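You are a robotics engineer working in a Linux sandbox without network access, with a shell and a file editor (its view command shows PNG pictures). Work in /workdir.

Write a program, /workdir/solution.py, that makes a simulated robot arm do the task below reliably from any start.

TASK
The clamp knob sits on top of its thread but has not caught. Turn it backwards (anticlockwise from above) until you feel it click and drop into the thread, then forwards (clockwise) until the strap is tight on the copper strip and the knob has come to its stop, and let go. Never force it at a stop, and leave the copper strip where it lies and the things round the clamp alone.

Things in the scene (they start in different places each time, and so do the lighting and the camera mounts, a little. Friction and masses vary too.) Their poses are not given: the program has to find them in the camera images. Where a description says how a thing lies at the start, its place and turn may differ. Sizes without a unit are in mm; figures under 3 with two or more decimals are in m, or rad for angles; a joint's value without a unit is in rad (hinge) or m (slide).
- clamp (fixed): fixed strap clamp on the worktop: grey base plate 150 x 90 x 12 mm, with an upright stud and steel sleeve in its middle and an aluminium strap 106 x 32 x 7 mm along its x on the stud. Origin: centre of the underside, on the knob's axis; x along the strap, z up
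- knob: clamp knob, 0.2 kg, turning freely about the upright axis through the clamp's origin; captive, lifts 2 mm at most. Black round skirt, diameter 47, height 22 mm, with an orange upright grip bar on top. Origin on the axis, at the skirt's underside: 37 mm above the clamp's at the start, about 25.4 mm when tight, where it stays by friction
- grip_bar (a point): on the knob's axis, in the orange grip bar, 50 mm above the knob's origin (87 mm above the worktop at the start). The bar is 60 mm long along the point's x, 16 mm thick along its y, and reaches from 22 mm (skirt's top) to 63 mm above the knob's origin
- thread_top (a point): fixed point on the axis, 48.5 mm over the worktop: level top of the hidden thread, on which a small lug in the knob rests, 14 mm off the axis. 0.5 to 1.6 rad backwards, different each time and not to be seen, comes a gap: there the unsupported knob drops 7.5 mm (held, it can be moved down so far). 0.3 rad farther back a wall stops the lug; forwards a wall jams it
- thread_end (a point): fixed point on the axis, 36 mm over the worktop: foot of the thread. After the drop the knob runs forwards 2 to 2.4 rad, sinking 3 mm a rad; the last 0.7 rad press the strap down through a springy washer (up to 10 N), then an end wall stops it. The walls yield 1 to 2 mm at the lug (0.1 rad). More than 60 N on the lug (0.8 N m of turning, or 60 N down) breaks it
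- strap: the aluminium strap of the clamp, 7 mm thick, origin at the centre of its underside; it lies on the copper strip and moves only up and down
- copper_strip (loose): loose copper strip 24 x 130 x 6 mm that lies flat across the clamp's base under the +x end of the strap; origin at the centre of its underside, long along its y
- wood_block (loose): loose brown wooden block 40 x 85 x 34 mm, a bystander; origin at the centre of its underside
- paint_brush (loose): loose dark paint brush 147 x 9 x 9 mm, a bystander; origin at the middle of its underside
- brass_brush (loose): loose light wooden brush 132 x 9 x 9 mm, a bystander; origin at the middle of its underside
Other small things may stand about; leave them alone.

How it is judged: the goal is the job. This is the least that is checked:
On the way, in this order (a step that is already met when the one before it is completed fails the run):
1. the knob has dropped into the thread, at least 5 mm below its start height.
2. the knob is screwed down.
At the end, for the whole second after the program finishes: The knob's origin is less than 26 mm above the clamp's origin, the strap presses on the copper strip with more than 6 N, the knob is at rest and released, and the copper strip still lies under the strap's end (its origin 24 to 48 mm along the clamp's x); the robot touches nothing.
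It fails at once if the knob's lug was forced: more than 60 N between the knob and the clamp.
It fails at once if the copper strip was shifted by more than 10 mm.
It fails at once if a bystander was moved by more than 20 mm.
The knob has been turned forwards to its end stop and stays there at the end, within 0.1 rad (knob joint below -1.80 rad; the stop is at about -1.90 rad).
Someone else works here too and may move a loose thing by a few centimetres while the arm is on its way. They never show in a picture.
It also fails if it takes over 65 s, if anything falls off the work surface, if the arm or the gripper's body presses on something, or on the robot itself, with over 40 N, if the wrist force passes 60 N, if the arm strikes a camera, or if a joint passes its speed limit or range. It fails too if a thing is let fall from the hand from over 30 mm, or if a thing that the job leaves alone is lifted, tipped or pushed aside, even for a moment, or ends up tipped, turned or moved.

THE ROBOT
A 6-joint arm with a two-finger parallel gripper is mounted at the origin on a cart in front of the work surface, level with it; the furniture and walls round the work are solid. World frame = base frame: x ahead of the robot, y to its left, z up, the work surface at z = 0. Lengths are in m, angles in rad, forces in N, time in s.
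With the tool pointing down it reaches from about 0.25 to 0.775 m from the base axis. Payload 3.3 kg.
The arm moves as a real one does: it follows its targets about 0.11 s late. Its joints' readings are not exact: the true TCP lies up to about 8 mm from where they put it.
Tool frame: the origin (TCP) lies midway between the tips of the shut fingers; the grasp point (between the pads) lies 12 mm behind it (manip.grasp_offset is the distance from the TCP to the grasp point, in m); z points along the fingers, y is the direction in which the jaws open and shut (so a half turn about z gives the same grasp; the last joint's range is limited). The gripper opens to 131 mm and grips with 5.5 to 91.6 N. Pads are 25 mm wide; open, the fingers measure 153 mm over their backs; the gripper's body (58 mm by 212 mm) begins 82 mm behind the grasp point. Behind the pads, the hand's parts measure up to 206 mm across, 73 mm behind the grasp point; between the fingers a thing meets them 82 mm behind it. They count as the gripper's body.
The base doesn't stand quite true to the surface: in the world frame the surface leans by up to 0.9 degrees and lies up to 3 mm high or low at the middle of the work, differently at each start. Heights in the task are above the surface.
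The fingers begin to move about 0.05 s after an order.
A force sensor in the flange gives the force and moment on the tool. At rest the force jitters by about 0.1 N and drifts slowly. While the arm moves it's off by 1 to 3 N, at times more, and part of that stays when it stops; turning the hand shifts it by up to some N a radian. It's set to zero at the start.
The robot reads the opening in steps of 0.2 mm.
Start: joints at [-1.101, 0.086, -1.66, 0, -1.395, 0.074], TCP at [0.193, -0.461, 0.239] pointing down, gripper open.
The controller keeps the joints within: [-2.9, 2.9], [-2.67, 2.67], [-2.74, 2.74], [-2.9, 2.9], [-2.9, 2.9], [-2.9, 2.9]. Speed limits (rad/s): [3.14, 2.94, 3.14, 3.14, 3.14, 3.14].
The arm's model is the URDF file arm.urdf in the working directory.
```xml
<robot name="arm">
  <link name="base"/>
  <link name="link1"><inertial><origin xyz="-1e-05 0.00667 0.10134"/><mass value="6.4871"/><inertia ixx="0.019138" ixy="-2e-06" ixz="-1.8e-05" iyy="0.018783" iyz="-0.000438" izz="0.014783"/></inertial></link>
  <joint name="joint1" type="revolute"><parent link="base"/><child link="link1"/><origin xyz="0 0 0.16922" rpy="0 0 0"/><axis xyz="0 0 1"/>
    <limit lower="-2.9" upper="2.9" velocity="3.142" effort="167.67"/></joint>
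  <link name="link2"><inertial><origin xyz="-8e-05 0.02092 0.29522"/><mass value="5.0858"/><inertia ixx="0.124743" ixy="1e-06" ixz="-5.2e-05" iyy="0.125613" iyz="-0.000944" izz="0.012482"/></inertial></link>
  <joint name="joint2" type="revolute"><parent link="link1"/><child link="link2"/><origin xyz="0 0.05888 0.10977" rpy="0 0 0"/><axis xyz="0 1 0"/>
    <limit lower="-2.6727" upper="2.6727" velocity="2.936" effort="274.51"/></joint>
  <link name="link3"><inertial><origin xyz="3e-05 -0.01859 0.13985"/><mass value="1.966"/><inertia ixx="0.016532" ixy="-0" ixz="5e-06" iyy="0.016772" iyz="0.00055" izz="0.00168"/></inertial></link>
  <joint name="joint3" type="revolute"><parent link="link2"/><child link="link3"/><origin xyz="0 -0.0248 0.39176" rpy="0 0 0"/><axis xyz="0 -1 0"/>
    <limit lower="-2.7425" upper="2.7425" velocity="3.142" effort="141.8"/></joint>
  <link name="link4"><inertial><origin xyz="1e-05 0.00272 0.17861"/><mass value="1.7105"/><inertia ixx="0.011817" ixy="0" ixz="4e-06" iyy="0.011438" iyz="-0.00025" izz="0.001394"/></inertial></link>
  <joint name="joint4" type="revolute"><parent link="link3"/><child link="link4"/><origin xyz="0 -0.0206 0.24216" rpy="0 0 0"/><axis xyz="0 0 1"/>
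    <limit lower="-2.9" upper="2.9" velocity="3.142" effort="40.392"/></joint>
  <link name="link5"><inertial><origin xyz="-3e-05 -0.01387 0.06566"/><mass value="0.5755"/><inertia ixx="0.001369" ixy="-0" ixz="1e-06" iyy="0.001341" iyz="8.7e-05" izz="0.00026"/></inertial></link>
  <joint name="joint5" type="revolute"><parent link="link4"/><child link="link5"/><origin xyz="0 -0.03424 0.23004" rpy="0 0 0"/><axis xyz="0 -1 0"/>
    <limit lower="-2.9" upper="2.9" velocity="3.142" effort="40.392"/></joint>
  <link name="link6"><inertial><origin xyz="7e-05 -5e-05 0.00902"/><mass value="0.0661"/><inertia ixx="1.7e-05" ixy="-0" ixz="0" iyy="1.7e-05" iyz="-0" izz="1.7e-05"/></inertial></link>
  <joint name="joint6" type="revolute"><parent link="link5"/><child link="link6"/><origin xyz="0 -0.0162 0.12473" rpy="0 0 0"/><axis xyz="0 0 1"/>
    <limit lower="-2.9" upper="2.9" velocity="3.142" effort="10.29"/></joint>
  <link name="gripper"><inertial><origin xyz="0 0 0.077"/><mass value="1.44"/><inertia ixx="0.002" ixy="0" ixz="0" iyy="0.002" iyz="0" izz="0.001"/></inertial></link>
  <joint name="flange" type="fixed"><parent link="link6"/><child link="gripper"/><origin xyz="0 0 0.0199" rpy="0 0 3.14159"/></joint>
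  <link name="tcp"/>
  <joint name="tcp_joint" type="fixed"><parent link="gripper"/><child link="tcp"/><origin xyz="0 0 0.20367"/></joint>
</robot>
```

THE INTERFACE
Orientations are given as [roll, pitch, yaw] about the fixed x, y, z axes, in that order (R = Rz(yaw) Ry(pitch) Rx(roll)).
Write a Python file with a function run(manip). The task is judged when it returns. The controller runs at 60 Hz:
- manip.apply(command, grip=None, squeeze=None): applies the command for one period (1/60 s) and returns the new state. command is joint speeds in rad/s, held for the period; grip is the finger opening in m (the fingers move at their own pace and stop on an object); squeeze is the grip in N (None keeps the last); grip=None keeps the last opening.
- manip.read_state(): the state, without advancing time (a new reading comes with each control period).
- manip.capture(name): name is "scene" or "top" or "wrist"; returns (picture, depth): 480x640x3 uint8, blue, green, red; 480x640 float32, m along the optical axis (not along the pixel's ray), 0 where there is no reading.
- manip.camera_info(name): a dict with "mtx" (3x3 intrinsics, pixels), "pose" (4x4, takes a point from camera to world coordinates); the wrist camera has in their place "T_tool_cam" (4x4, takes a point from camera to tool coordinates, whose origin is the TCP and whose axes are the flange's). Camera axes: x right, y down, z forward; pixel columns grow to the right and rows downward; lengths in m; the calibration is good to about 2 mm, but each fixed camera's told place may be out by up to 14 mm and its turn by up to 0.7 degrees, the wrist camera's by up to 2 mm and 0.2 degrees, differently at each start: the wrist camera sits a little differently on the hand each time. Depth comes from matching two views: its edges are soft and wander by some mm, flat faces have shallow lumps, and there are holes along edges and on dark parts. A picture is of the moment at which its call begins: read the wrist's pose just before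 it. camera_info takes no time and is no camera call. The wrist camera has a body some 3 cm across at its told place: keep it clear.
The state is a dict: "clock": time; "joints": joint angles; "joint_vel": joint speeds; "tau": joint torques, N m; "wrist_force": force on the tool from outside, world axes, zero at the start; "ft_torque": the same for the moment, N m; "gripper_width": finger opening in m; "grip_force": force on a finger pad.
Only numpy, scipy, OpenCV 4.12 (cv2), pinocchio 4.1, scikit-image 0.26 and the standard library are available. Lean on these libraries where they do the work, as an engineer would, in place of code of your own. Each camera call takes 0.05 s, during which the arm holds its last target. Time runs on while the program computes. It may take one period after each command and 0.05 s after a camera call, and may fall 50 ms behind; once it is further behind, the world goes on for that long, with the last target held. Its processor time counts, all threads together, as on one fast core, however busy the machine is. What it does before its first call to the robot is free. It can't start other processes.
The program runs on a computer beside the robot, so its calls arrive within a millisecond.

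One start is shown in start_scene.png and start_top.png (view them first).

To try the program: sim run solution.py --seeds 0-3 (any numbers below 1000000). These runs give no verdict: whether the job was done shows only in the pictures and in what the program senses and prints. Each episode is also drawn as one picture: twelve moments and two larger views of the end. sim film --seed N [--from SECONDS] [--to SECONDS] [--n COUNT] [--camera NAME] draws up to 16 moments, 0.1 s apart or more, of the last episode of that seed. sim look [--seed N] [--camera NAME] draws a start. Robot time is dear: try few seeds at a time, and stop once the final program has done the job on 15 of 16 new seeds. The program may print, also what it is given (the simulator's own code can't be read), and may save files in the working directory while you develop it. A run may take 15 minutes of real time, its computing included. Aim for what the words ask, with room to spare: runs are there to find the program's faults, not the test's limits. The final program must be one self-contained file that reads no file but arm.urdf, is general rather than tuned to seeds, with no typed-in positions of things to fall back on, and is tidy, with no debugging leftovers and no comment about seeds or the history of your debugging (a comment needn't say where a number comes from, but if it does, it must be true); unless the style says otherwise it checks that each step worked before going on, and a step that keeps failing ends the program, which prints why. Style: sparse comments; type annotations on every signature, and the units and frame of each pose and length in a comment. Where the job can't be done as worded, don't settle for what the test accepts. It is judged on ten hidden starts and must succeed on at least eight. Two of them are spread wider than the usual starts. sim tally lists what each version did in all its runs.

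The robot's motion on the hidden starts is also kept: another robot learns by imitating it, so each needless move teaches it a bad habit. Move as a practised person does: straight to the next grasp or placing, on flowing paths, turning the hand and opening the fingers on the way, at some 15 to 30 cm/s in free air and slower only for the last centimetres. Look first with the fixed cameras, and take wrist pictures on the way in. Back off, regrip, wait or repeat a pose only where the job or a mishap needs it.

View /workdir/start_scene.png

View /workdir/start_top.png

```bash
cd /workdir; ls -la; sim --help; sim run --help; sim look --help; sim film --help; cat arm.urdf | head -50; nproc
```

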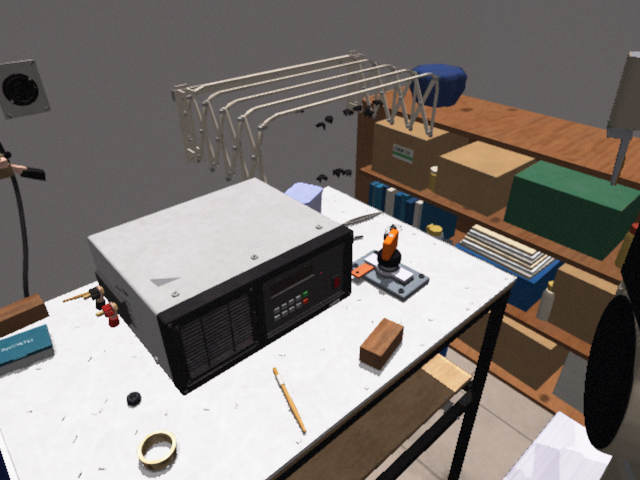

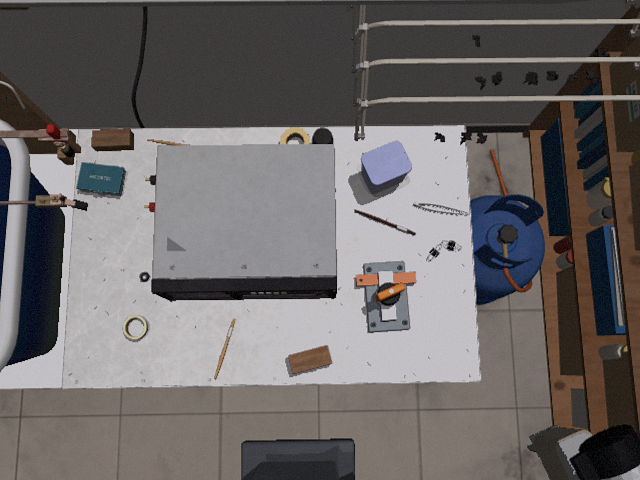

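```text
total 980
drwxr-xr-x  3 agent agent   4096 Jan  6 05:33 .
drwxr-xr-x 23 root  root    4096 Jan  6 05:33 ..
-rw-r--r--  1 agent agent   3051 Jan  1  1970 arm.urdf
drwxr-xr-x  2 agent agent   4096 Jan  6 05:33 pics
-rw-r--r--  1 agent agent 480478 Jan  1  1970 start_scene.png
-rw-r--r--  1 agent agent 501395 Jan  1  1970 start_top.png
usage: sim [-h] {run,look,film,tally} ...

positional arguments:
  {run,look,film,tally}

options:
  -h, --help            show this help message and exit
usage: sim run [-h] [--seeds SEEDS] [--film] program

positional arguments:
  program

options:
  -h, --help     show this help message and exit
  --seeds SEEDS
  --film
usage: sim look [-h] [--seed SEED] [--camera CAMERA]

options:
  -h, --help       show this help message and exit
  --seed SEED
  --camera CAMERA
usage: sim film [-h] [--seed SEED] [--from START] [--to STOP] [--n N]
                [--camera CAMERA]

options:
  -h, --help       show this help message and exit
  --seed SEED
  --from START
  --to STOP
  --n N
  --camera CAMERA
<robot name="arm">
  <link name="base"/>
  <link name="link1"><inertial><origin xyz="-1e-05 0.00667 0.10134"/><mass value="6.4871"/><inertia ixx="0.019138" ixy="-2e-06" ixz="-1.8e-05" iyy="0.018783" iyz="-0.000438" izz="0.014783"/></inertial></link>
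  <joint name="joint1" type="revolute"><parent link="base"/><child link="link1"/><origin xyz="0 0 0.16922" rpy="0 0 0"/><axis xyz="0 0 1"/>
    <limit lower="-2.9" upper="2.9" velocity="3.142" effort="167.67"/></joint>
  <link name="link2"><inertial><origin xyz="-8e-05 0.02092 0.29522"/><mass value="5.0858"/><inertia ixx="0.124743" ixy="1e-06" ixz="-5.2e-05" iyy="0.125613" iyz="-0.000944" izz="0.012482"/></inertial></link>
  <joint name="joint2" type="revolute"><parent link="link1"/><child link="link2"/><origin xyz="0 0.05888 0.10977" rpy="0 0 0"/><axis xyz="0 1 0"/>
    <limit lower="-2.6727" upper="2.6727" velocity="2.936" effort="274.51"/></joint>
  <link name="link3"><inertial><origin xyz="3e-05 -0.01859 0.13985"/><mass value="1.966"/><inertia ixx="0.016532" ixy="-0" ixz="5e-06" iyy="0.016772" iyz="0.00055" izz="0.00168"/></inertial></link>
  <joint name="joint3" type="revolute"><parent link="link2"/><child link="link3"/><origin xyz="0 -0.0248 0.39176" rpy="0 0 0"/><axis xyz="0 -1 0"/>
    <limit lower="-2.7425" upper="2.7425" velocity="3.142" effort="141.8"/></joint>
  <link name="link4"><inertial><origin xyz="1e-05 0.00272 0.17861"/><mass value="1.7105"/><inertia ixx="0.011817" ixy="0" ixz="4e-06" iyy="0.011438" iyz="-0.00025" izz="0.001394"/></inertial></link>
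  <joint name="joint4" type="revolute"><parent link="link3"/><child link="link4"/><origin xyz="0 -0.0206 0.24216" rpy="0 0 0"/><axis xyz="0 0 1"/>
    <limit lower="-2.9" upper="2.9" velocity="3.142" effort="40.392"/></joint>
  <link name="link5"><inertial><origin xyz="-3e-05 -0.01387 0.06566"/><mass value="0.5755"/><inertia ixx="0.001369" ixy="-0" ixz="1e-06" iyy="0.001341" iyz="8.7e-05" izz="0.00026"/></inertial></link>
  <joint name="joint5" type="revolute"><parent link="link4"/><child link="link5"/><origin xyz="0 -0.03424 0.23004" rpy="0 0 0"/><axis xyz="0 -1 0"/>
    <limit lower="-2.9" upper="2.9" velocity="3.142" effort="40.392"/></joint>
  <link name="link6"><inertial><origin xyz="7e-05 -5e-05 0.00902"/><mass value="0.0661"/><inertia ixx="1.7e-05" ixy="-0" ixz="0" iyy="1.7e-05" iyz="-0" izz="1.7e-05"/></inertial></link>
  <joint name="joint6" type="revolute"><parent link="link5"/><child link="link6"/><origin xyz="0 -0.0162 0.12473" rpy="0 0 0"/><axis xyz="0 0 1"/>
    <limit lower="-2.9" upper="2.9" velocity="3.142" effort="10.29"/></joint>
  <link name="gripper"><inertial><origin xyz="0 0 0.077"/><mass value="1.44"/><inertia ixx="0.002" ixy="0" ixz="0" iyy="0.002" iyz="0" izz="0.001"/></inertial></link>
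  <joint name="flange" type="fixed"><parent link="link6"/><child link="gripper"/><origin xyz="0 0 0.0199" rpy="0 0 3.14159"/></joint>
  <link name="tcp"/>
  <joint name="tcp_joint" type="fixed"><parent link="gripper"/><child link="tcp"/><origin xyz="0 0 0.20367"/></joint>
</robot>4
```

```bash
cd /workdir; cat > grab.py <<'E'
import numpy as np, pickle, time
def run(manip):
    d={}
    for n in ("top","scene","wrist"):
        d[n]=(manip.capture(n),manip.camera_info(n))
    d['s']=manip.read_state()
    import glob
    k=len(glob.glob('data/g*.pkl'))
    pickle.dump(d,open(f'data/g{k}.pkl','wb'))
    if k==0:
        print(d['s'],manip.grasp_offset,[a for a in dir(manip) if a[0]!='_'])
        for n in ("top","scene","wrist"): print(n,d[n][1])
E
mkdir -p data; for s in 0 1 2 3 4 5; do sim run grab.py --seeds $s; done; ls data pics
```

```text
seed 0: ran (1.45 s)
  peaks (forces smoothed over 0.04 s; joint_speed as a share of its limit): {'wrist_N': 0.04, 'joint_speed': 0.0}
  printed:
    {'clock': 0.15, 'joints': array([-1.10099808e+00,  8.64922778e-02, -1.66079242e+00,  1.12542685e-04,
           -1.39520305e+00,  7.40005816e-02]), 'joint_vel': array([ 2.80483241e-05,  1.37679049e-04,  2.55469642e-04, -2.24585734e-05,
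           -3.78085884e-05,  4.90695388e-04]), 'tau': array([-1.07600343e-03, -2.90857568e+01,  1.91608801e+01, -1.01094321e+00,
            4.44155017e-02, -4.71265983e-02]), 'wrist_force': array([-0.03290077,  0.1140967 , -0.12947991]), 'ft_torque': array([ 0.00187662, -0.00570031,  0.00229517]), 'grip_force': 0.0, 'gripper_width': 0.131208} 0.0115 ['Unreachable', 'apply', 'camera_info', 'capture', 'grasp_offset', 'read_state']
    top {'mtx': array([[630.26312385,   0.        , 327.68874967],
           [  0.        , 630.26312385, 243.78644833],
           [  0.        ,   0.        ,   1.        ]]), 'pose': array([[-0.00308427, -0.98597041,  0.16689172,  0.42301027],
           [-0.99997277,  0.00415984,  0.0060955 , -0.0776533 ],
           [-0.00670423, -0.16686838, -0.98595639,  1.38145764],
           [ 0.        ,  0.        ,  0.        ,  1.        ]])}
    scene {'mtx': array([[470.58773838,   0.        , 322.06621716],
           [  0.        , 470.58773838, 243.07132896],
           [  0.        ,   0.        ,   1.        ]]), 'pose': array([[-0.65793029, -0.40121426,  0.6373028 ,  0.03395299],
           [-0.7524492 ,  0.38482756, -0.53453526,  0.37215197],
           [-0.03078851, -0.83122492, -0.55508305,  0.57462324],
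           [ 0.        ,  0.        ,  0.        ,  1.        ]])}
    wrist {'mtx': array([[517.66149623,   0.        , 313.84251037],
           [  0.        , 517.66149623, 234.61165966],
           [  0.        ,   0.        ,   1.        ]]), 'T_tool_cam': array([[-1.79473595e-04, -9.72990376e-01, -2.30845610e-01,
             6.95312424e-02],
           [ 9.99999976e-01, -2.04046297e-04,  8.25724744e-05,
             1.23396498e-02],
           [-1.27445415e-04, -2.30845589e-01,  9.72990389e-01,
            -1.83861696e-01],
           [ 0.00000000e+00,  0.00000000e+00,  0.00000000e+00,
             1.00000000e+00]])}
1 run
seed 1: ran (1.45 s)
  peaks (forces smoothed over 0.04 s; joint_speed as a share of its limit): {'wrist_N': 0.02, 'joint_speed': 0.0}
1 run
seed 2: ran (1.45 s)
  peaks (forces smoothed over 0.04 s; joint_speed as a share of its limit): {'wrist_N': 0.02, 'joint_speed': 0.0}
1 run
seed 3: ran (1.45 s)
  peaks (forces smoothed over 0.04 s; joint_speed as a share of its limit): {'wrist_N': 0.03, 'joint_speed': 0.0}
1 run
seed 4: ran (1.45 s)
  peaks (forces smoothed over 0.04 s; joint_speed as a share of its limit): {'wrist_N': 0.01, 'joint_speed': 0.0}
1 run
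seed 5: ran (1.45 s)
  peaks (forces smoothed over 0.04 s; joint_speed as a share of its limit): {'wrist_N': 0.02, 'joint_speed': 0.0}
1 run
data:
g0.pkl
g1.pkl
g2.pkl
g3.pkl
g4.pkl
g5.pkl

pics:
```

```bash
cd /workdir; cat > m.py <<'E'
import pickle,cv2,numpy as np
rows=[]
for k in range(6):
    d=pickle.load(open(f'data/g{k}.pkl','rb'))
    rows.append(np.hstack([d[n][0][0] for n in ("top","scene","wrist")]))
    print(d['s']['joints'].round(2), d['top'][1]['pose'][:3,3], d['scene'][1]['pose'][:3,3])
cv2.imwrite('a.png',np.vstack(rows[:3]));cv2.imwrite('b.png',np.vstack(rows[3:]))
E
python m.py; sim look --seed 7; sim tally
```

View /workdir/a.png

View /workdir/b.png

```text
[-1.1   0.09 -1.66  0.   -1.4   0.07] [ 0.42301027 -0.0776533   1.38145764] [0.03395299 0.37215197 0.57462324]
[-1.1   0.09 -1.66  0.   -1.4   0.07] [ 0.42953491 -0.0726667   1.37023098] [0.06046672 0.39811873 0.56953655]
[-1.1   0.09 -1.66  0.   -1.4   0.07] [ 0.40211127 -0.09976316  1.40432597] [0.02506863 0.37714856 0.5712679 ]
[-1.1   0.09 -1.66  0.   -1.4   0.07] [ 0.39935054 -0.09109823  1.3931879 ] [0.03026883 0.39410701 0.5643202 ]
[-1.1   0.09 -1.66  0.   -1.4   0.07] [ 0.42837032 -0.07313941  1.3656688 ] [0.04962332 0.40652376 0.59858703]
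[-1.1   0.09 -1.66  0.   -1.4   0.07] [ 0.39368422 -0.0959636   1.39241936] [0.04468005 0.40232259 0.57150934]
picture: /workdir/pics/look_1.png
version 1, grab.py: 6 runs, on seeds 0-5; peak wrist force 0 N, highest fall 0 mm, largest shift of a thing to be left alone 0 mm
The program as it stands hasn't run.
```

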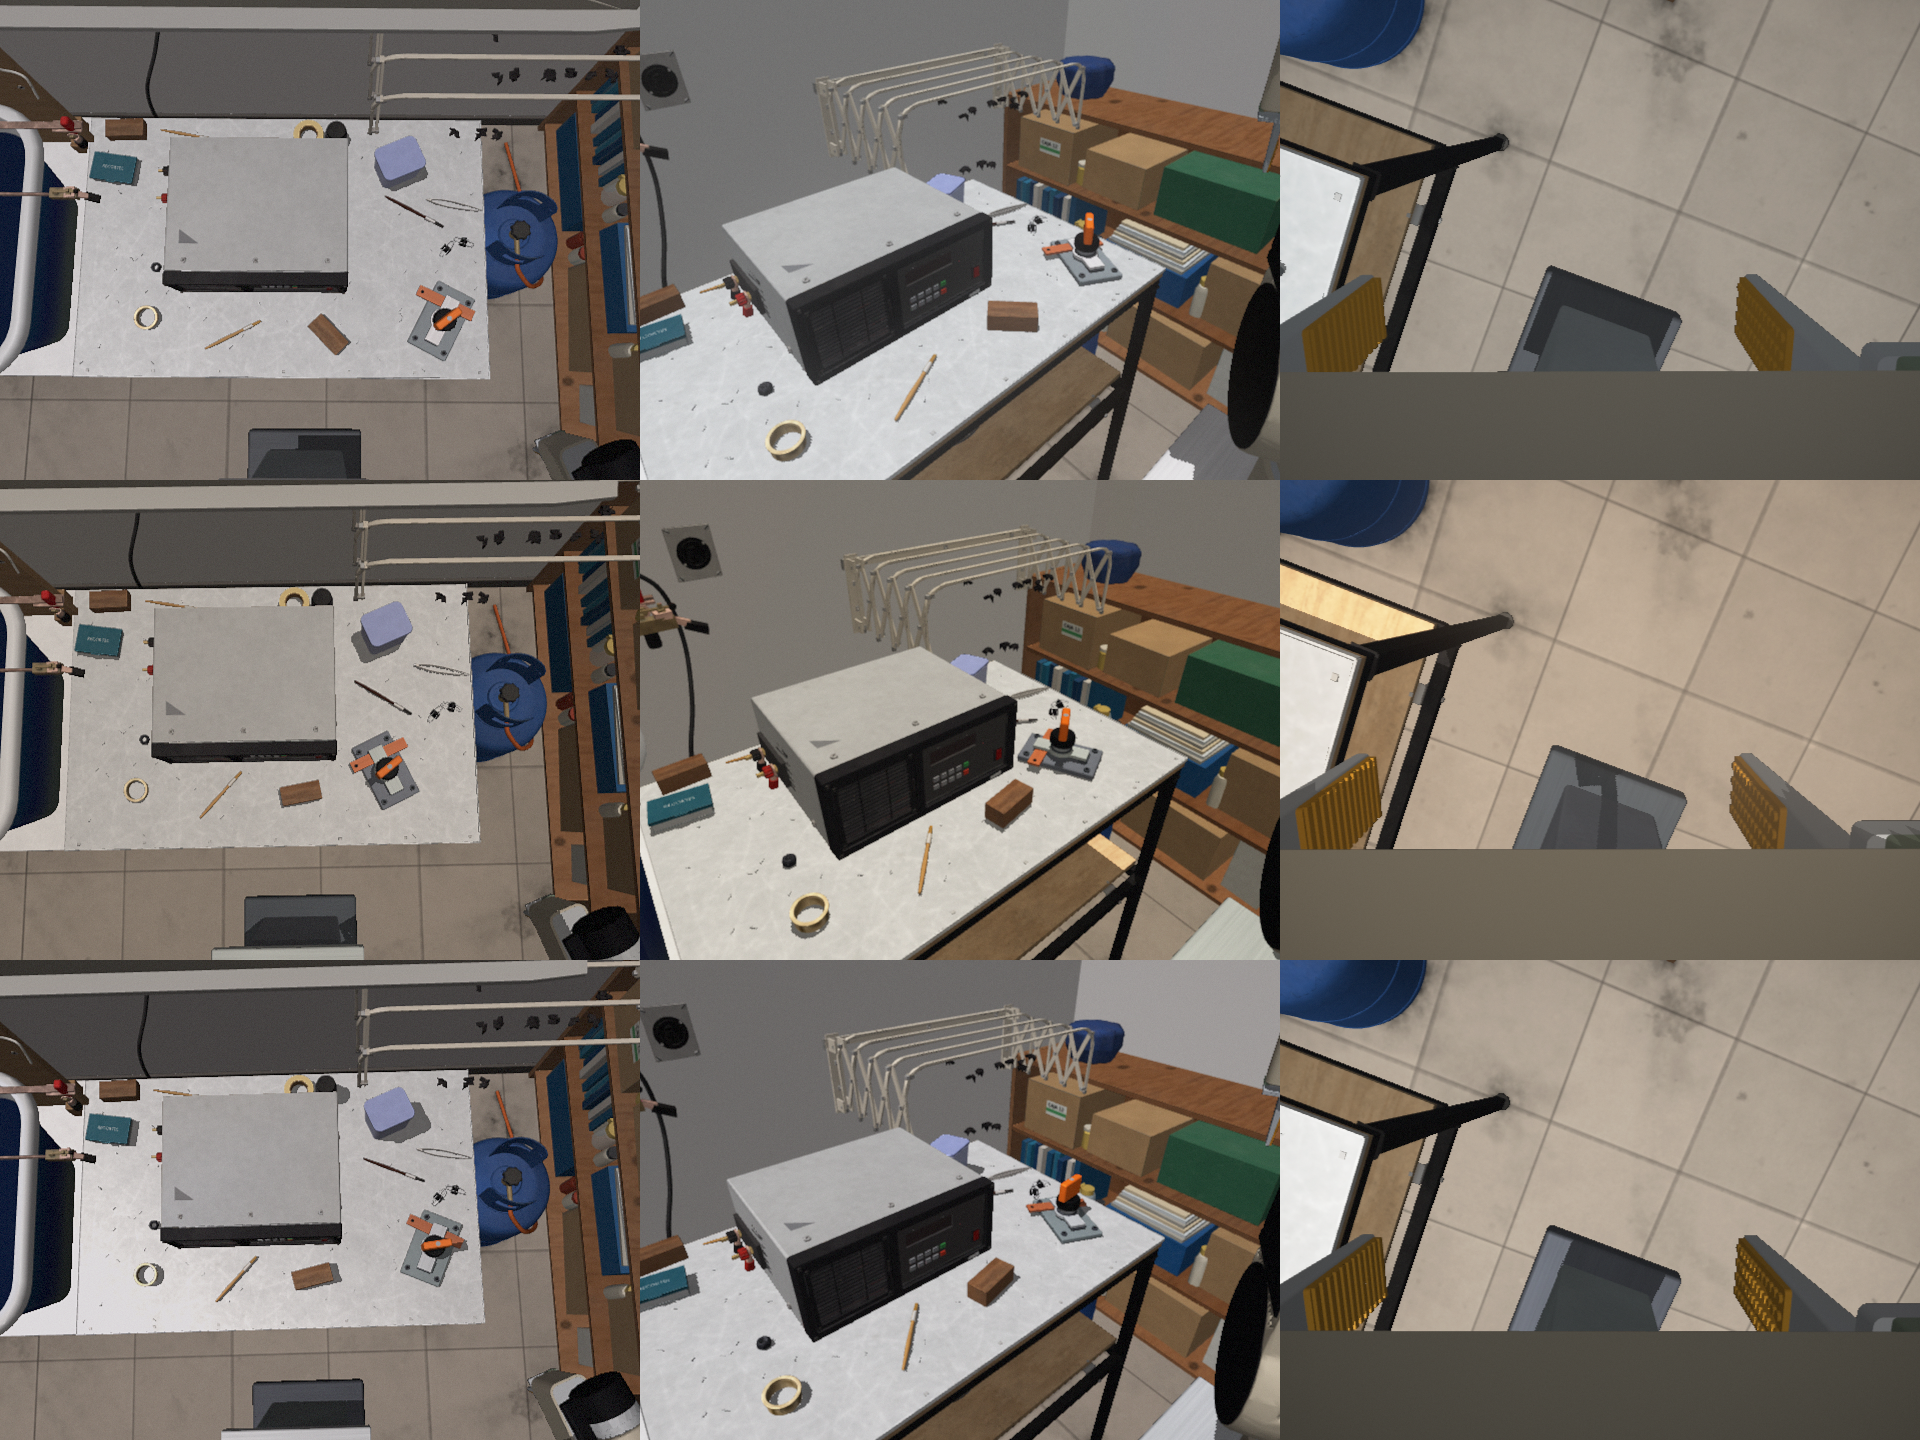

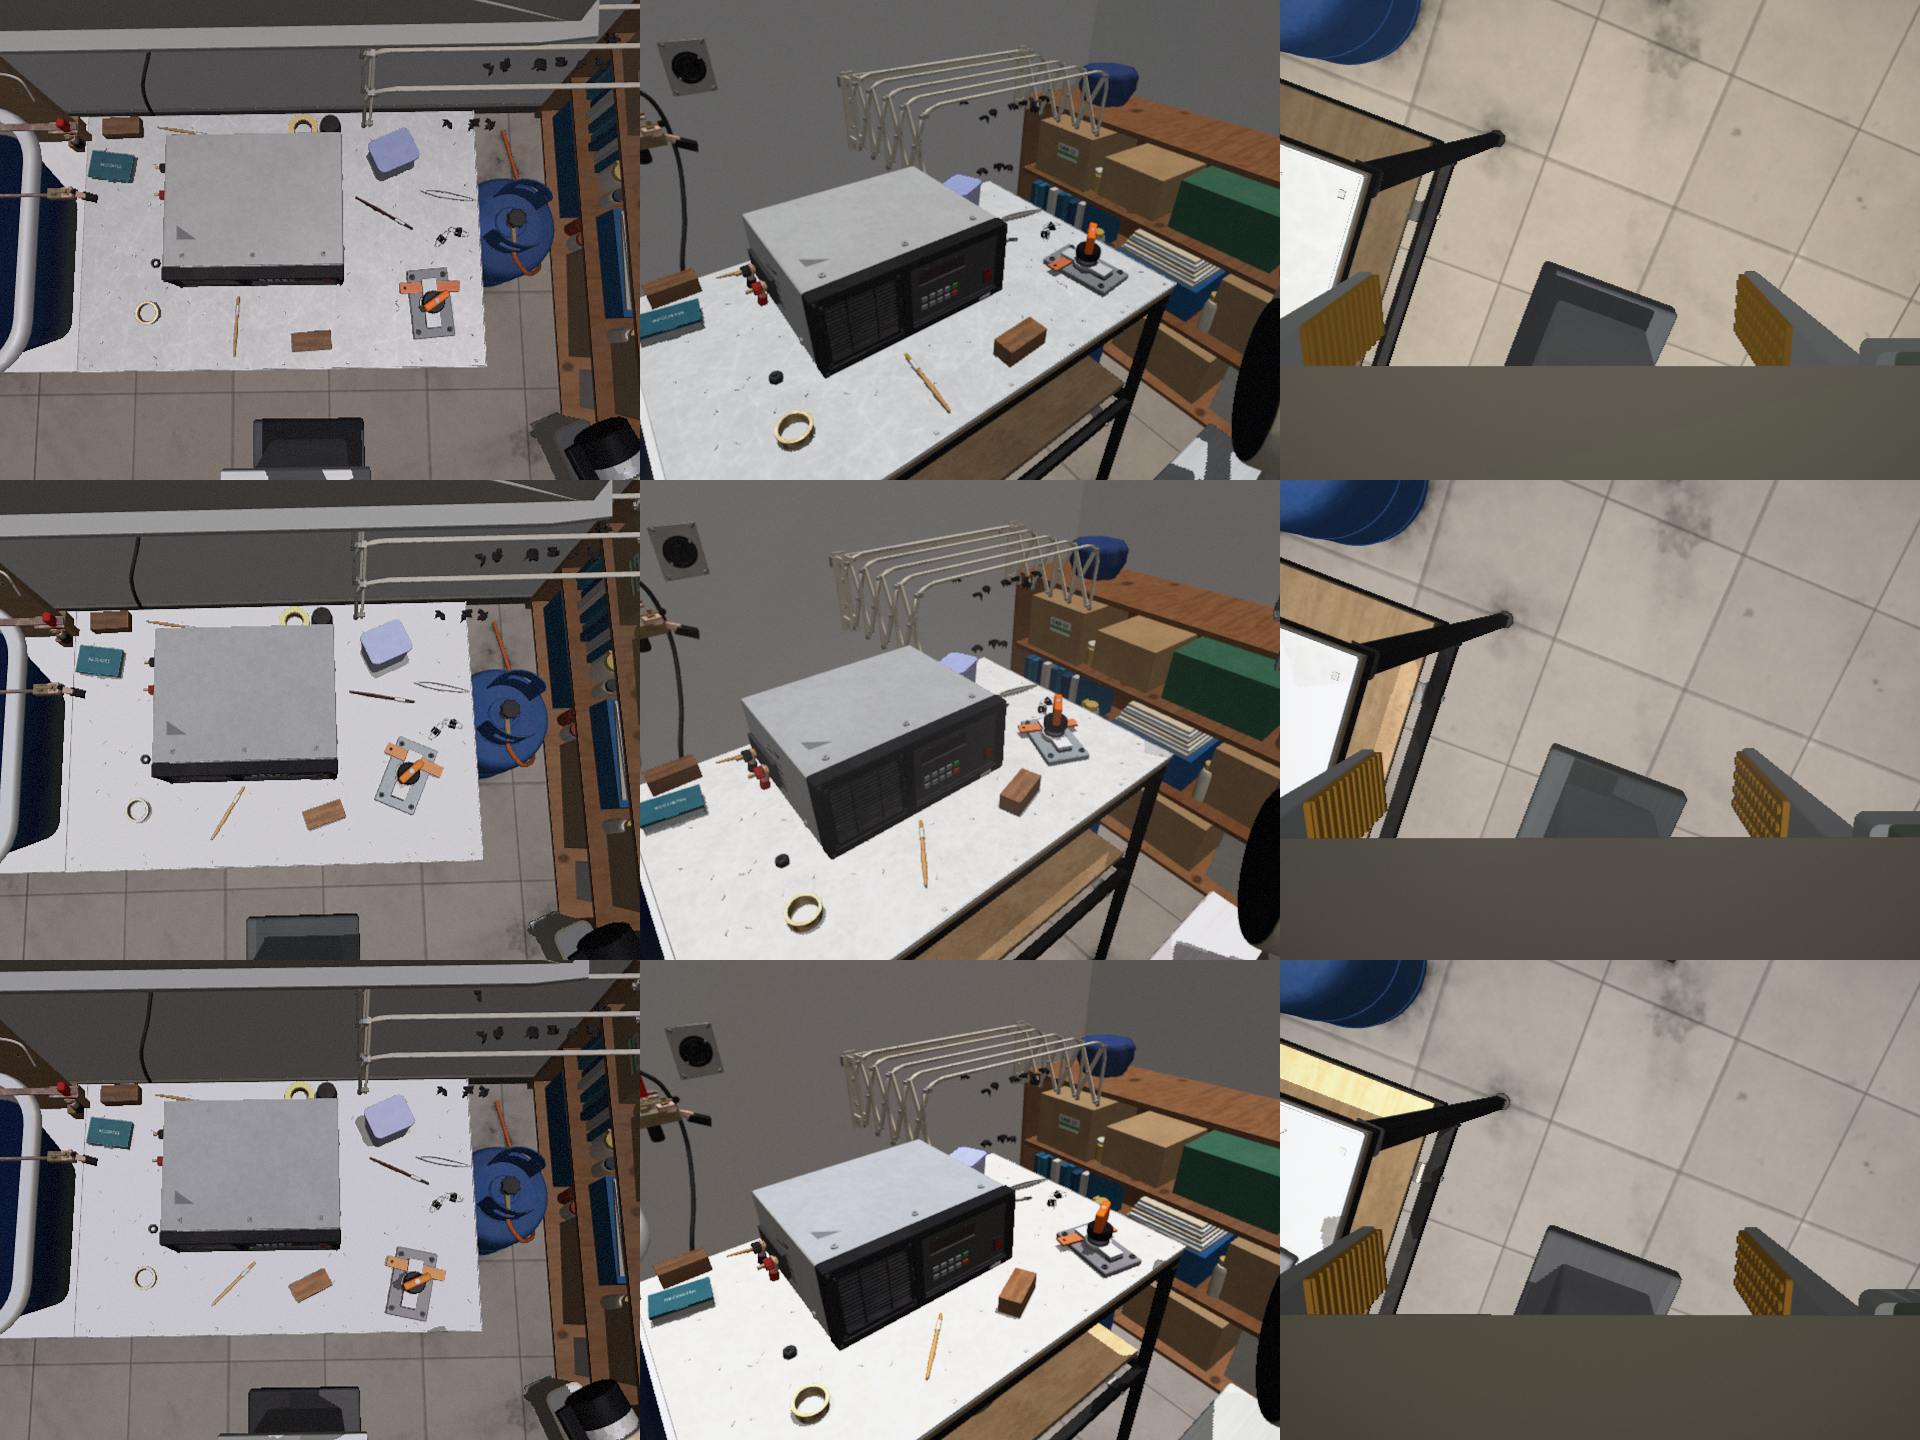

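```bash
cd /workdir; cat > m.py <<'E'
import pickle,cv2,numpy as np
def cloud(dep,K,T):
    v,u=np.mgrid[:480,:640]
    P=np.stack([(u-K[0,2])/K[0,0]*dep,(v-K[1,2])/K[1,1]*dep,dep],-1)
    return P@T[:3,:3].T+T[:3,3]
rows=[]
for k in range(6):
    d=pickle.load(open(f'data/g{k}.pkl','rb'))
    row=[]
    for n in ("top","scene"):
        (im,dep),inf=d[n]
        P=cloud(dep,inf['mtx'],inf['pose'])
        hsv=cv2.cvtColor(im,cv2.COLOR_BGR2HSV)
        m=(hsv[...,0]>4)&(hsv[...,0]<22)&(hsv[...,1]>160)&(hsv[...,2]>100)&(dep>0)&(P[...,2]>.05)&(P[...,2]<.13)&(abs(P[...,0]-.5)<.2)&(abs(P[...,1]+.25)<.2)
        p=P[m];print(k,n,len(p),np.median(p,0).round(4),np.percentile(p[:,2],[50,90,99]).round(4),np.median(hsv[m],0))
        b=(dep>0)&(abs(P[...,0]-.65)<.1)&(abs(P[...,1]-.05)<.1)&(P[...,2]>.1)
        print('   case top',np.median(P[b][:,2]))
        b=(dep>0)&(abs(P[...,0]-.6)<.25)&(abs(P[...,1])<.2)&(P[...,2]>.12)&(P[...,2]<.3)
        print('   case ext',np.percentile(P[b],[0.3,99.7],axis=0).round(3).tolist())
        vv,uu=np.nonzero(m);u0,v0=int(np.median(uu)),int(np.median(vv))
        c=lambda a:cv2.resize(a[v0-40:v0+40,u0-40:u0+40],None,fx=4,fy=4,interpolation=0)
        z=cv2.applyColorMap(np.clip((P[...,2]+.01)/.13*255,0,255).astype('u1'),cv2.COLORMAP_JET);z[dep==0]=0
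        row+=[c(im),c(z)]
    rows.append(np.hstack(row))
cv2.imwrite('a.png',np.vstack(rows[:4]))
E
python m.py
```

View /workdir/a.png

```text
0 top 218 [ 0.4843 -0.3089  0.0934] [0.0934 0.1028 0.108 ] [ 11. 194. 205.]
   case top 0.17288167268900323
   case ext [[0.549, -0.107, 0.13], [0.847, 0.199, 0.177]]
0 scene 166 [ 0.4622 -0.306   0.0729] [0.0729 0.0912 0.0955] [ 10.  196.  153.5]
   case top 0.16165916802354882
   case ext [[0.533, -0.121, 0.121], [0.837, 0.199, 0.167]]
1 top 180 [ 0.5086 -0.1972  0.0803] [0.0803 0.0889 0.0929] [ 11.  194.  202.5]
   case top 0.15662986493194353
   case ext [[0.536, -0.087, 0.126], [0.833, 0.199, 0.161]]
1 scene 169 [ 0.514  -0.2002  0.071 ] [0.071  0.0849 0.087 ] [ 11. 225. 134.]
   case top 0.14944232631071244
   case ext [[0.549, -0.112, 0.121], [0.845, 0.199, 0.154]]
2 top 194 [ 0.5342 -0.2983  0.0964] [0.0964 0.1079 0.1121] [ 11. 196. 210.]
   case top 0.1779086872158685
   case ext [[0.552, -0.104, 0.127], [0.847, 0.199, 0.184]]
2 scene 216 [ 0.5137 -0.2864  0.0654] [0.0654 0.0764 0.0781] [ 11. 226. 136.]
   case top 0.1501992439317798
   case ext [[0.532, -0.109, 0.121], [0.837, 0.199, 0.156]]
3 top 157 [ 0.4928 -0.3033  0.092 ] [0.092  0.0992 0.1024] [ 10. 190. 205.]
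   case top 0.16135610465831685
   case ext [[0.541, -0.116, 0.126], [0.843, 0.199, 0.17]]
3 scene 158 [ 0.4851 -0.2701  0.0791] [0.0791 0.0929 0.0959] [ 11. 224. 113.]
   case top 0.1605230686160688
   case ext [[0.534, -0.107, 0.121], [0.837, 0.199, 0.166]]
4 top 175 [ 0.5284 -0.2477  0.083 ] [0.083  0.0908 0.0935] [ 13. 186. 199.]
   case top 1.110331116812091
   case ext [[0.535, -0.1, 0.124], [0.833, 0.199, 0.159]]
4 scene 178 [ 0.5278 -0.2374  0.0934] [0.0934 0.106  0.1093] [  9. 184. 123.]
   case top 0.16518612593602447
   case ext [[0.535, -0.107, 0.121], [0.839, 0.199, 0.17]]
5 top 134 [ 0.4594 -0.2574  0.0725] [0.0725 0.0801 0.0845] [ 14. 182. 193.]
   case top 0.15383831695633332
   case ext [[0.543, -0.106, 0.124], [0.841, 0.199, 0.159]]
5 scene 133 [ 0.4677 -0.2596  0.0861] [0.0861 0.0945 0.0965] [ 10. 223. 152.]
   case top 0.15867323305555758
   case ext [[0.548, -0.113, 0.121], [0.844, 0.199, 0.164]]
```

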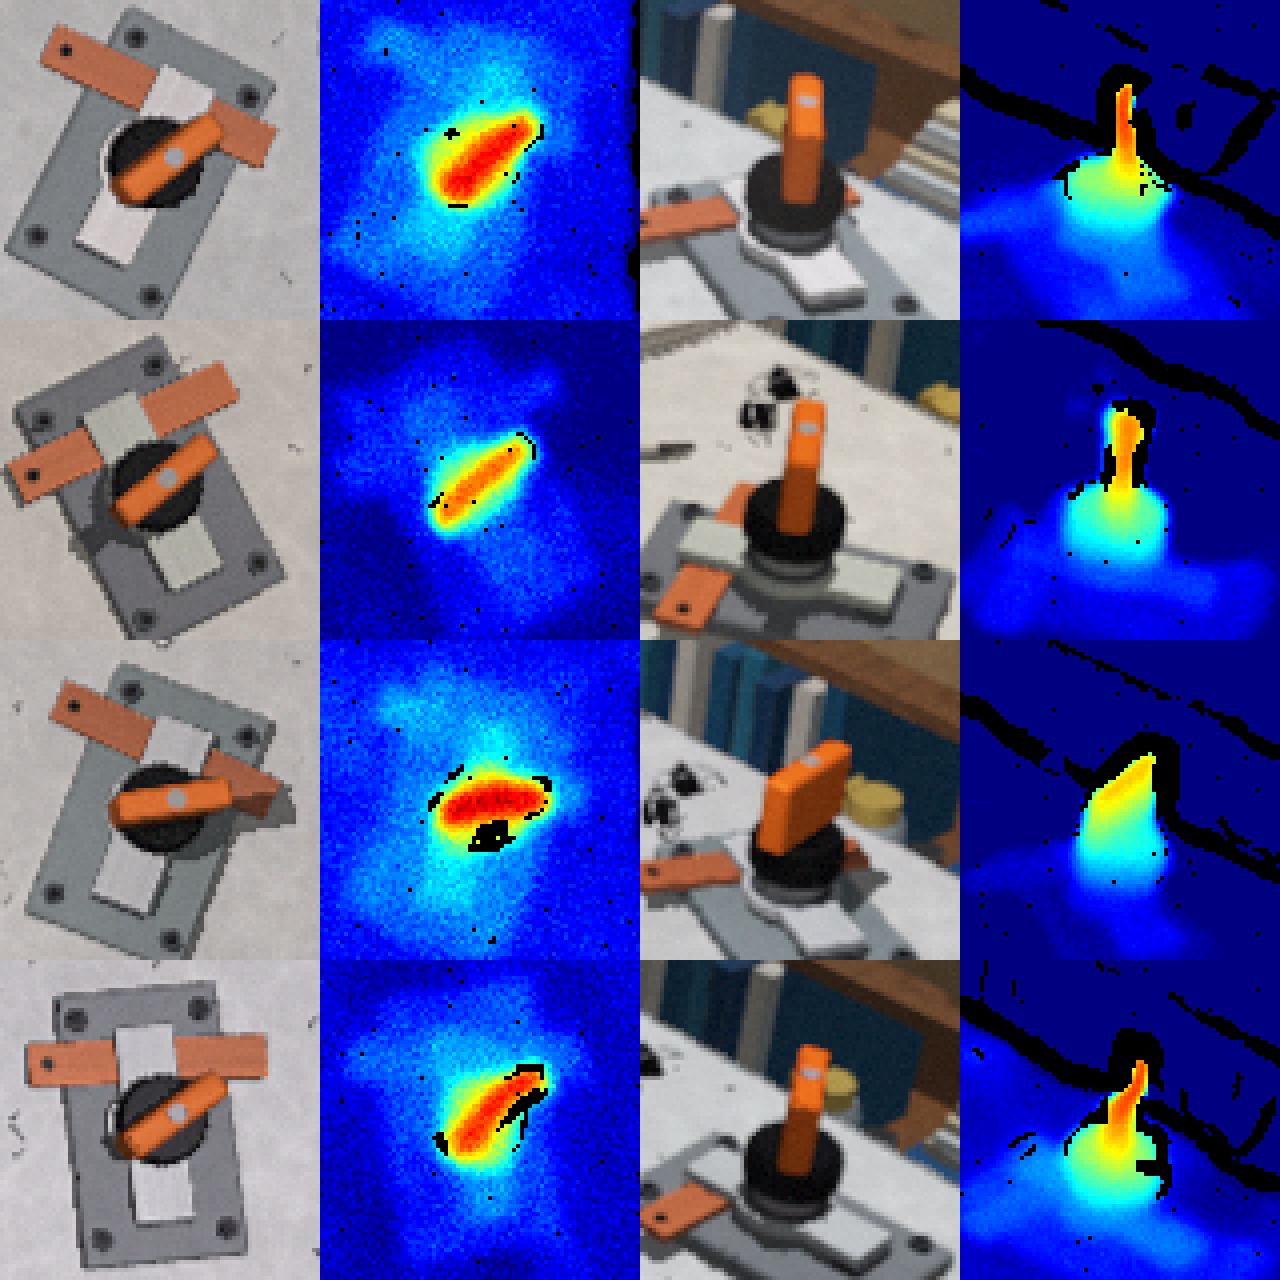

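```bash
cd /workdir; cat > probe.py <<'E'
import numpy as np, pickle, glob, cv2, pinocchio as pin
M=pin.buildModelFromUrdf('arm.urdf');D=M.createData();F=M.getFrameId('tcp')
def fk(q):
    pin.framesForwardKinematics(M,D,q);return D.oMf[F].homogeneous.copy()
def ik(q,p,R):
    for _ in range(3):
        T=fk(q);J=pin.computeFrameJacobian(M,D,q,F,pin.LOCAL_WORLD_ALIGNED)
        q=q+np.linalg.solve(J,np.r_[p-T[:3,3],pin.log3(R@T[:3,:3].T)])
    return q
def cloud(dep,K,T):
    v,u=np.mgrid[:480,:640]
    P=np.stack([(u-K[0,2])/K[0,0]*dep,(v-K[1,2])/K[1,1]*dep,dep],-1)
    return P@T[:3,:3].T+T[:3,3]
def run(manip):
    im,dep=manip.capture('top');inf=manip.camera_info('top')
    P=cloud(dep,inf['mtx'],inf['pose']);hsv=cv2.cvtColor(im,cv2.COLOR_BGR2HSV)
    m=(hsv[...,0]>4)&(hsv[...,0]<22)&(hsv[...,1]>160)&(hsv[...,2]>100)&(dep>0)&(P[...,2]>.05)&(P[...,2]<.13)&(abs(P[...,0]-.5)<.2)&(abs(P[...,1]+.25)<.2)
    p=P[m][:,:2];c=np.median(p,0);a=np.linalg.svd(p-c)[2][0];h=np.arctan2(a[1],a[0])
    s=manip.read_state();q=s['joints'].copy();T0=fk(q);y0=np.arctan2(T0[1,0],T0[0,0])
    h=y0+(h-y0+np.pi/2)%np.pi-np.pi/2;print(T0.round(3),c,h,y0)
    log=[];pics=[];N=150
    B=np.array([T0[:3,3],[*c,.24],[*c,.24],[*c,.125]])
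    for i in range(N+30):
        t=min(1,(i+1)/N);u=t**3*(10-15*t+6*t*t)
        pp=np.array([(1-u)**3,3*u*(1-u)**2,3*u*u*(1-u),u**3])@B
        R=pin.rpy.rpyToMatrix(np.pi,0,y0+(h-y0)*u)
        qn=ik(q,pp,R);s=manip.apply((qn-q)*60,grip=.05);q=qn;log.append((q,s))
        if i in(70,90,110,130,N+29): pics.append((s,manip.capture('wrist')))
    pickle.dump(dict(log=log,pics=pics,info=manip.camera_info('wrist'),c=c,h=h),open(f"data/p{len(glob.glob('data/p*'))}.pkl",'wb'))
E
sim run probe.py --seeds 1; sim run probe.py --seeds 5; cat > m.py <<'E'
import pickle,cv2,numpy as np
from probe import *
rows=[]
for k in range(2):
    d=pickle.load(open(f'data/p{k}.pkl','rb'))
    r=[];r2=[]
    for s,(im,dep) in [d['pics'][i] for i in (0,2,4)]:
        T=fk(s['joints']);P=cloud(dep,d['info']['mtx'],T@d['info']['T_tool_cam']);print(T[:3,3])
        z=cv2.applyColorMap(np.clip((P[...,2]+.01)/.18*255,0,255).astype('u1'),cv2.COLORMAP_JET);z[dep==0]=0
        r.append(im);r2.append(z)
    rows+=[np.hstack(r),np.hstack(r2)]
    for q,s in d['log'][::15]: print((s['joints']-q).round(4),s['wrist_force'].round(2),s['ft_torque'].round(3),s['gripper_width'])
cv2.imwrite('a.png',np.vstack(rows))
E
python m.py; ls pics
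```

View /workdir/a.png

```text
seed 1: ran (4.6 s)
  peaks (forces smoothed over 0.04 s; joint_speed as a share of its limit): {'wrist_N': 2.99, 'joint_speed': 0.3}
  printed:
    [[ 0.386 -0.923 -0.     0.193]
     [-0.923 -0.386  0.001 -0.461]
     [-0.001 -0.    -1.     0.238]
     [ 0.     0.     0.     1.   ]] [ 0.50858508 -0.19723758] -0.9078054067502817 -1.175022765805331
seed 1 drawn, picture: /workdir/pics/film_7_1.png
1 run
seed 5: ran (4.6 s)
  peaks (forces smoothed over 0.04 s; joint_speed as a share of its limit): {'wrist_N': 2.46, 'joint_speed': 0.24}
  printed:
    [[ 0.386 -0.923 -0.     0.193]
     [-0.923 -0.386  0.001 -0.461]
     [-0.001 -0.    -1.     0.238]
     [ 0.     0.     0.     1.   ]] [ 0.45936943 -0.25739088] -1.1335538606523157 -1.175010084188461
seed 5 drawn, picture: /workdir/pics/film_8_5.png
1 run
[ 0.42859882 -0.26119007  0.23518402]
[ 0.50842085 -0.19920489  0.17475544]
[ 0.50900459 -0.197329    0.12558489]
[-0.0001  0.0008  0.0008  0.0001 -0.001  -0.0001] [-0.    0.07  0.01] [-0.003  0.003  0.002] 0.131208
[-0.0197  0.0076  0.0094  0.0001 -0.0014 -0.0148] [-0.79 -0.55  0.6 ] [-0.069  0.06   0.004] 0.090552
[-0.0642  0.0149  0.0164  0.0001 -0.0026 -0.0532] [-0.46 -0.13  0.88] [-0.081  0.097  0.007] 0.050904
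[-0.0974 -0.0024  0.0001  0.0001 -0.0024 -0.0807] [-0.68  0.36 -0.55] [-0.038  0.036  0.008] 0.050064
[-0.0842 -0.0353 -0.0299  0.0001 -0.0045 -0.0659] [-0.41  0.4   0.26] [ 0.045 -0.015  0.005] 0.050064
[-0.034  -0.0292 -0.0201  0.0001 -0.0093 -0.021 ] [0.29 0.26 0.81] [-0.025  0.033  0.002] 0.050064
[-0.0172 -0.0254 -0.0027  0.0001 -0.0208  0.0005] [0.63 2.13 0.18] [ 0.05  -0.051  0.013] 0.050064
[-0.0046 -0.0148  0.0184  0.0001 -0.0256  0.0116] [1.07 0.82 1.23] [ 0.001 -0.032  0.017] 0.050064
[-0.0008 -0.0097  0.0125  0.0001 -0.0204  0.0087] [1.36 0.64 0.5 ] [-0.01  -0.028  0.022] 0.050064
[-0.0002 -0.0028  0.0035  0.0001 -0.0071  0.0028] [0.42 0.99 0.2 ] [0.009 0.008 0.017] 0.050064
[-0.     -0.0008  0.0009  0.0001 -0.0007  0.0003] [0.69 1.04 0.07] [ 0.    -0.005  0.02 ] 0.050064
[ 0.     -0.0006  0.0006  0.0001 -0.     -0.    ] [0.82 1.3  0.06] [ 0.013 -0.     0.013] 0.050064
[ 0.39220386 -0.30636693  0.23552347]
[ 0.45857849 -0.25884037  0.17367322]
[ 0.45977597 -0.25754537  0.12557233]
[-0.0001  0.0008  0.0009  0.0001 -0.001  -0.0001] [-0.01 -0.11  0.29] [0.003 0.005 0.003] 0.131208
[-0.0166  0.0057  0.0075  0.0001 -0.0013 -0.0134] [-0.76 -0.96  0.17] [-0.037  0.063 -0.005] 0.090552
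[-0.0519  0.0105  0.0132  0.0001 -0.0021 -0.0476] [-0.9  -0.92 -0.43] [-0.05   0.069 -0.006] 0.050904
[-0.0782 -0.0006  0.0029  0.0001 -0.0027 -0.0736] [-0.01 -0.49 -0.21] [-0.046  0.046 -0.001] 0.050064
[-0.0694 -0.0248 -0.0182  0.0001 -0.0049 -0.0665] [-1.37  0.45  0.53] [ 0.014 -0.011 -0.002] 0.050064
[-0.0292 -0.0224 -0.0108  0.0001 -0.0104 -0.0298] [-0.18 -0.51 -0.08] [-0.028  0.034 -0.002] 0.050064
[-0.0153 -0.0194  0.005   0.0001 -0.0214 -0.0133] [ 0.56  1.02 -0.36] [ 0.045 -0.014 -0.005] 0.050064
[-0.0041 -0.0134  0.0175  0.0001 -0.0263 -0.0014] [0.63 0.06 0.65] [ 0.023 -0.015 -0.   ] 0.050064
[-0.0007 -0.0097  0.0126  0.0001 -0.0207  0.0019] [0.29 0.1  0.88] [ 0.004 -0.022  0.003] 0.050064
[-0.0002 -0.0029  0.0035  0.0001 -0.0072  0.0009] [-0.18 -0.24  0.4 ] [ 0.013  0.011 -0.01 ] 0.050064
[-0.     -0.0008  0.0009  0.0001 -0.0007  0.0002] [ 0.09 -0.38  0.14] [-0.001  0.003 -0.005] 0.050064
[-0.     -0.0006  0.0006  0.0001  0.      0.0001] [ 0.03 -0.01  0.34] [ 0.004  0.003 -0.005] 0.050064
film_7_1.png
film_8_5.png
look_1.png
```

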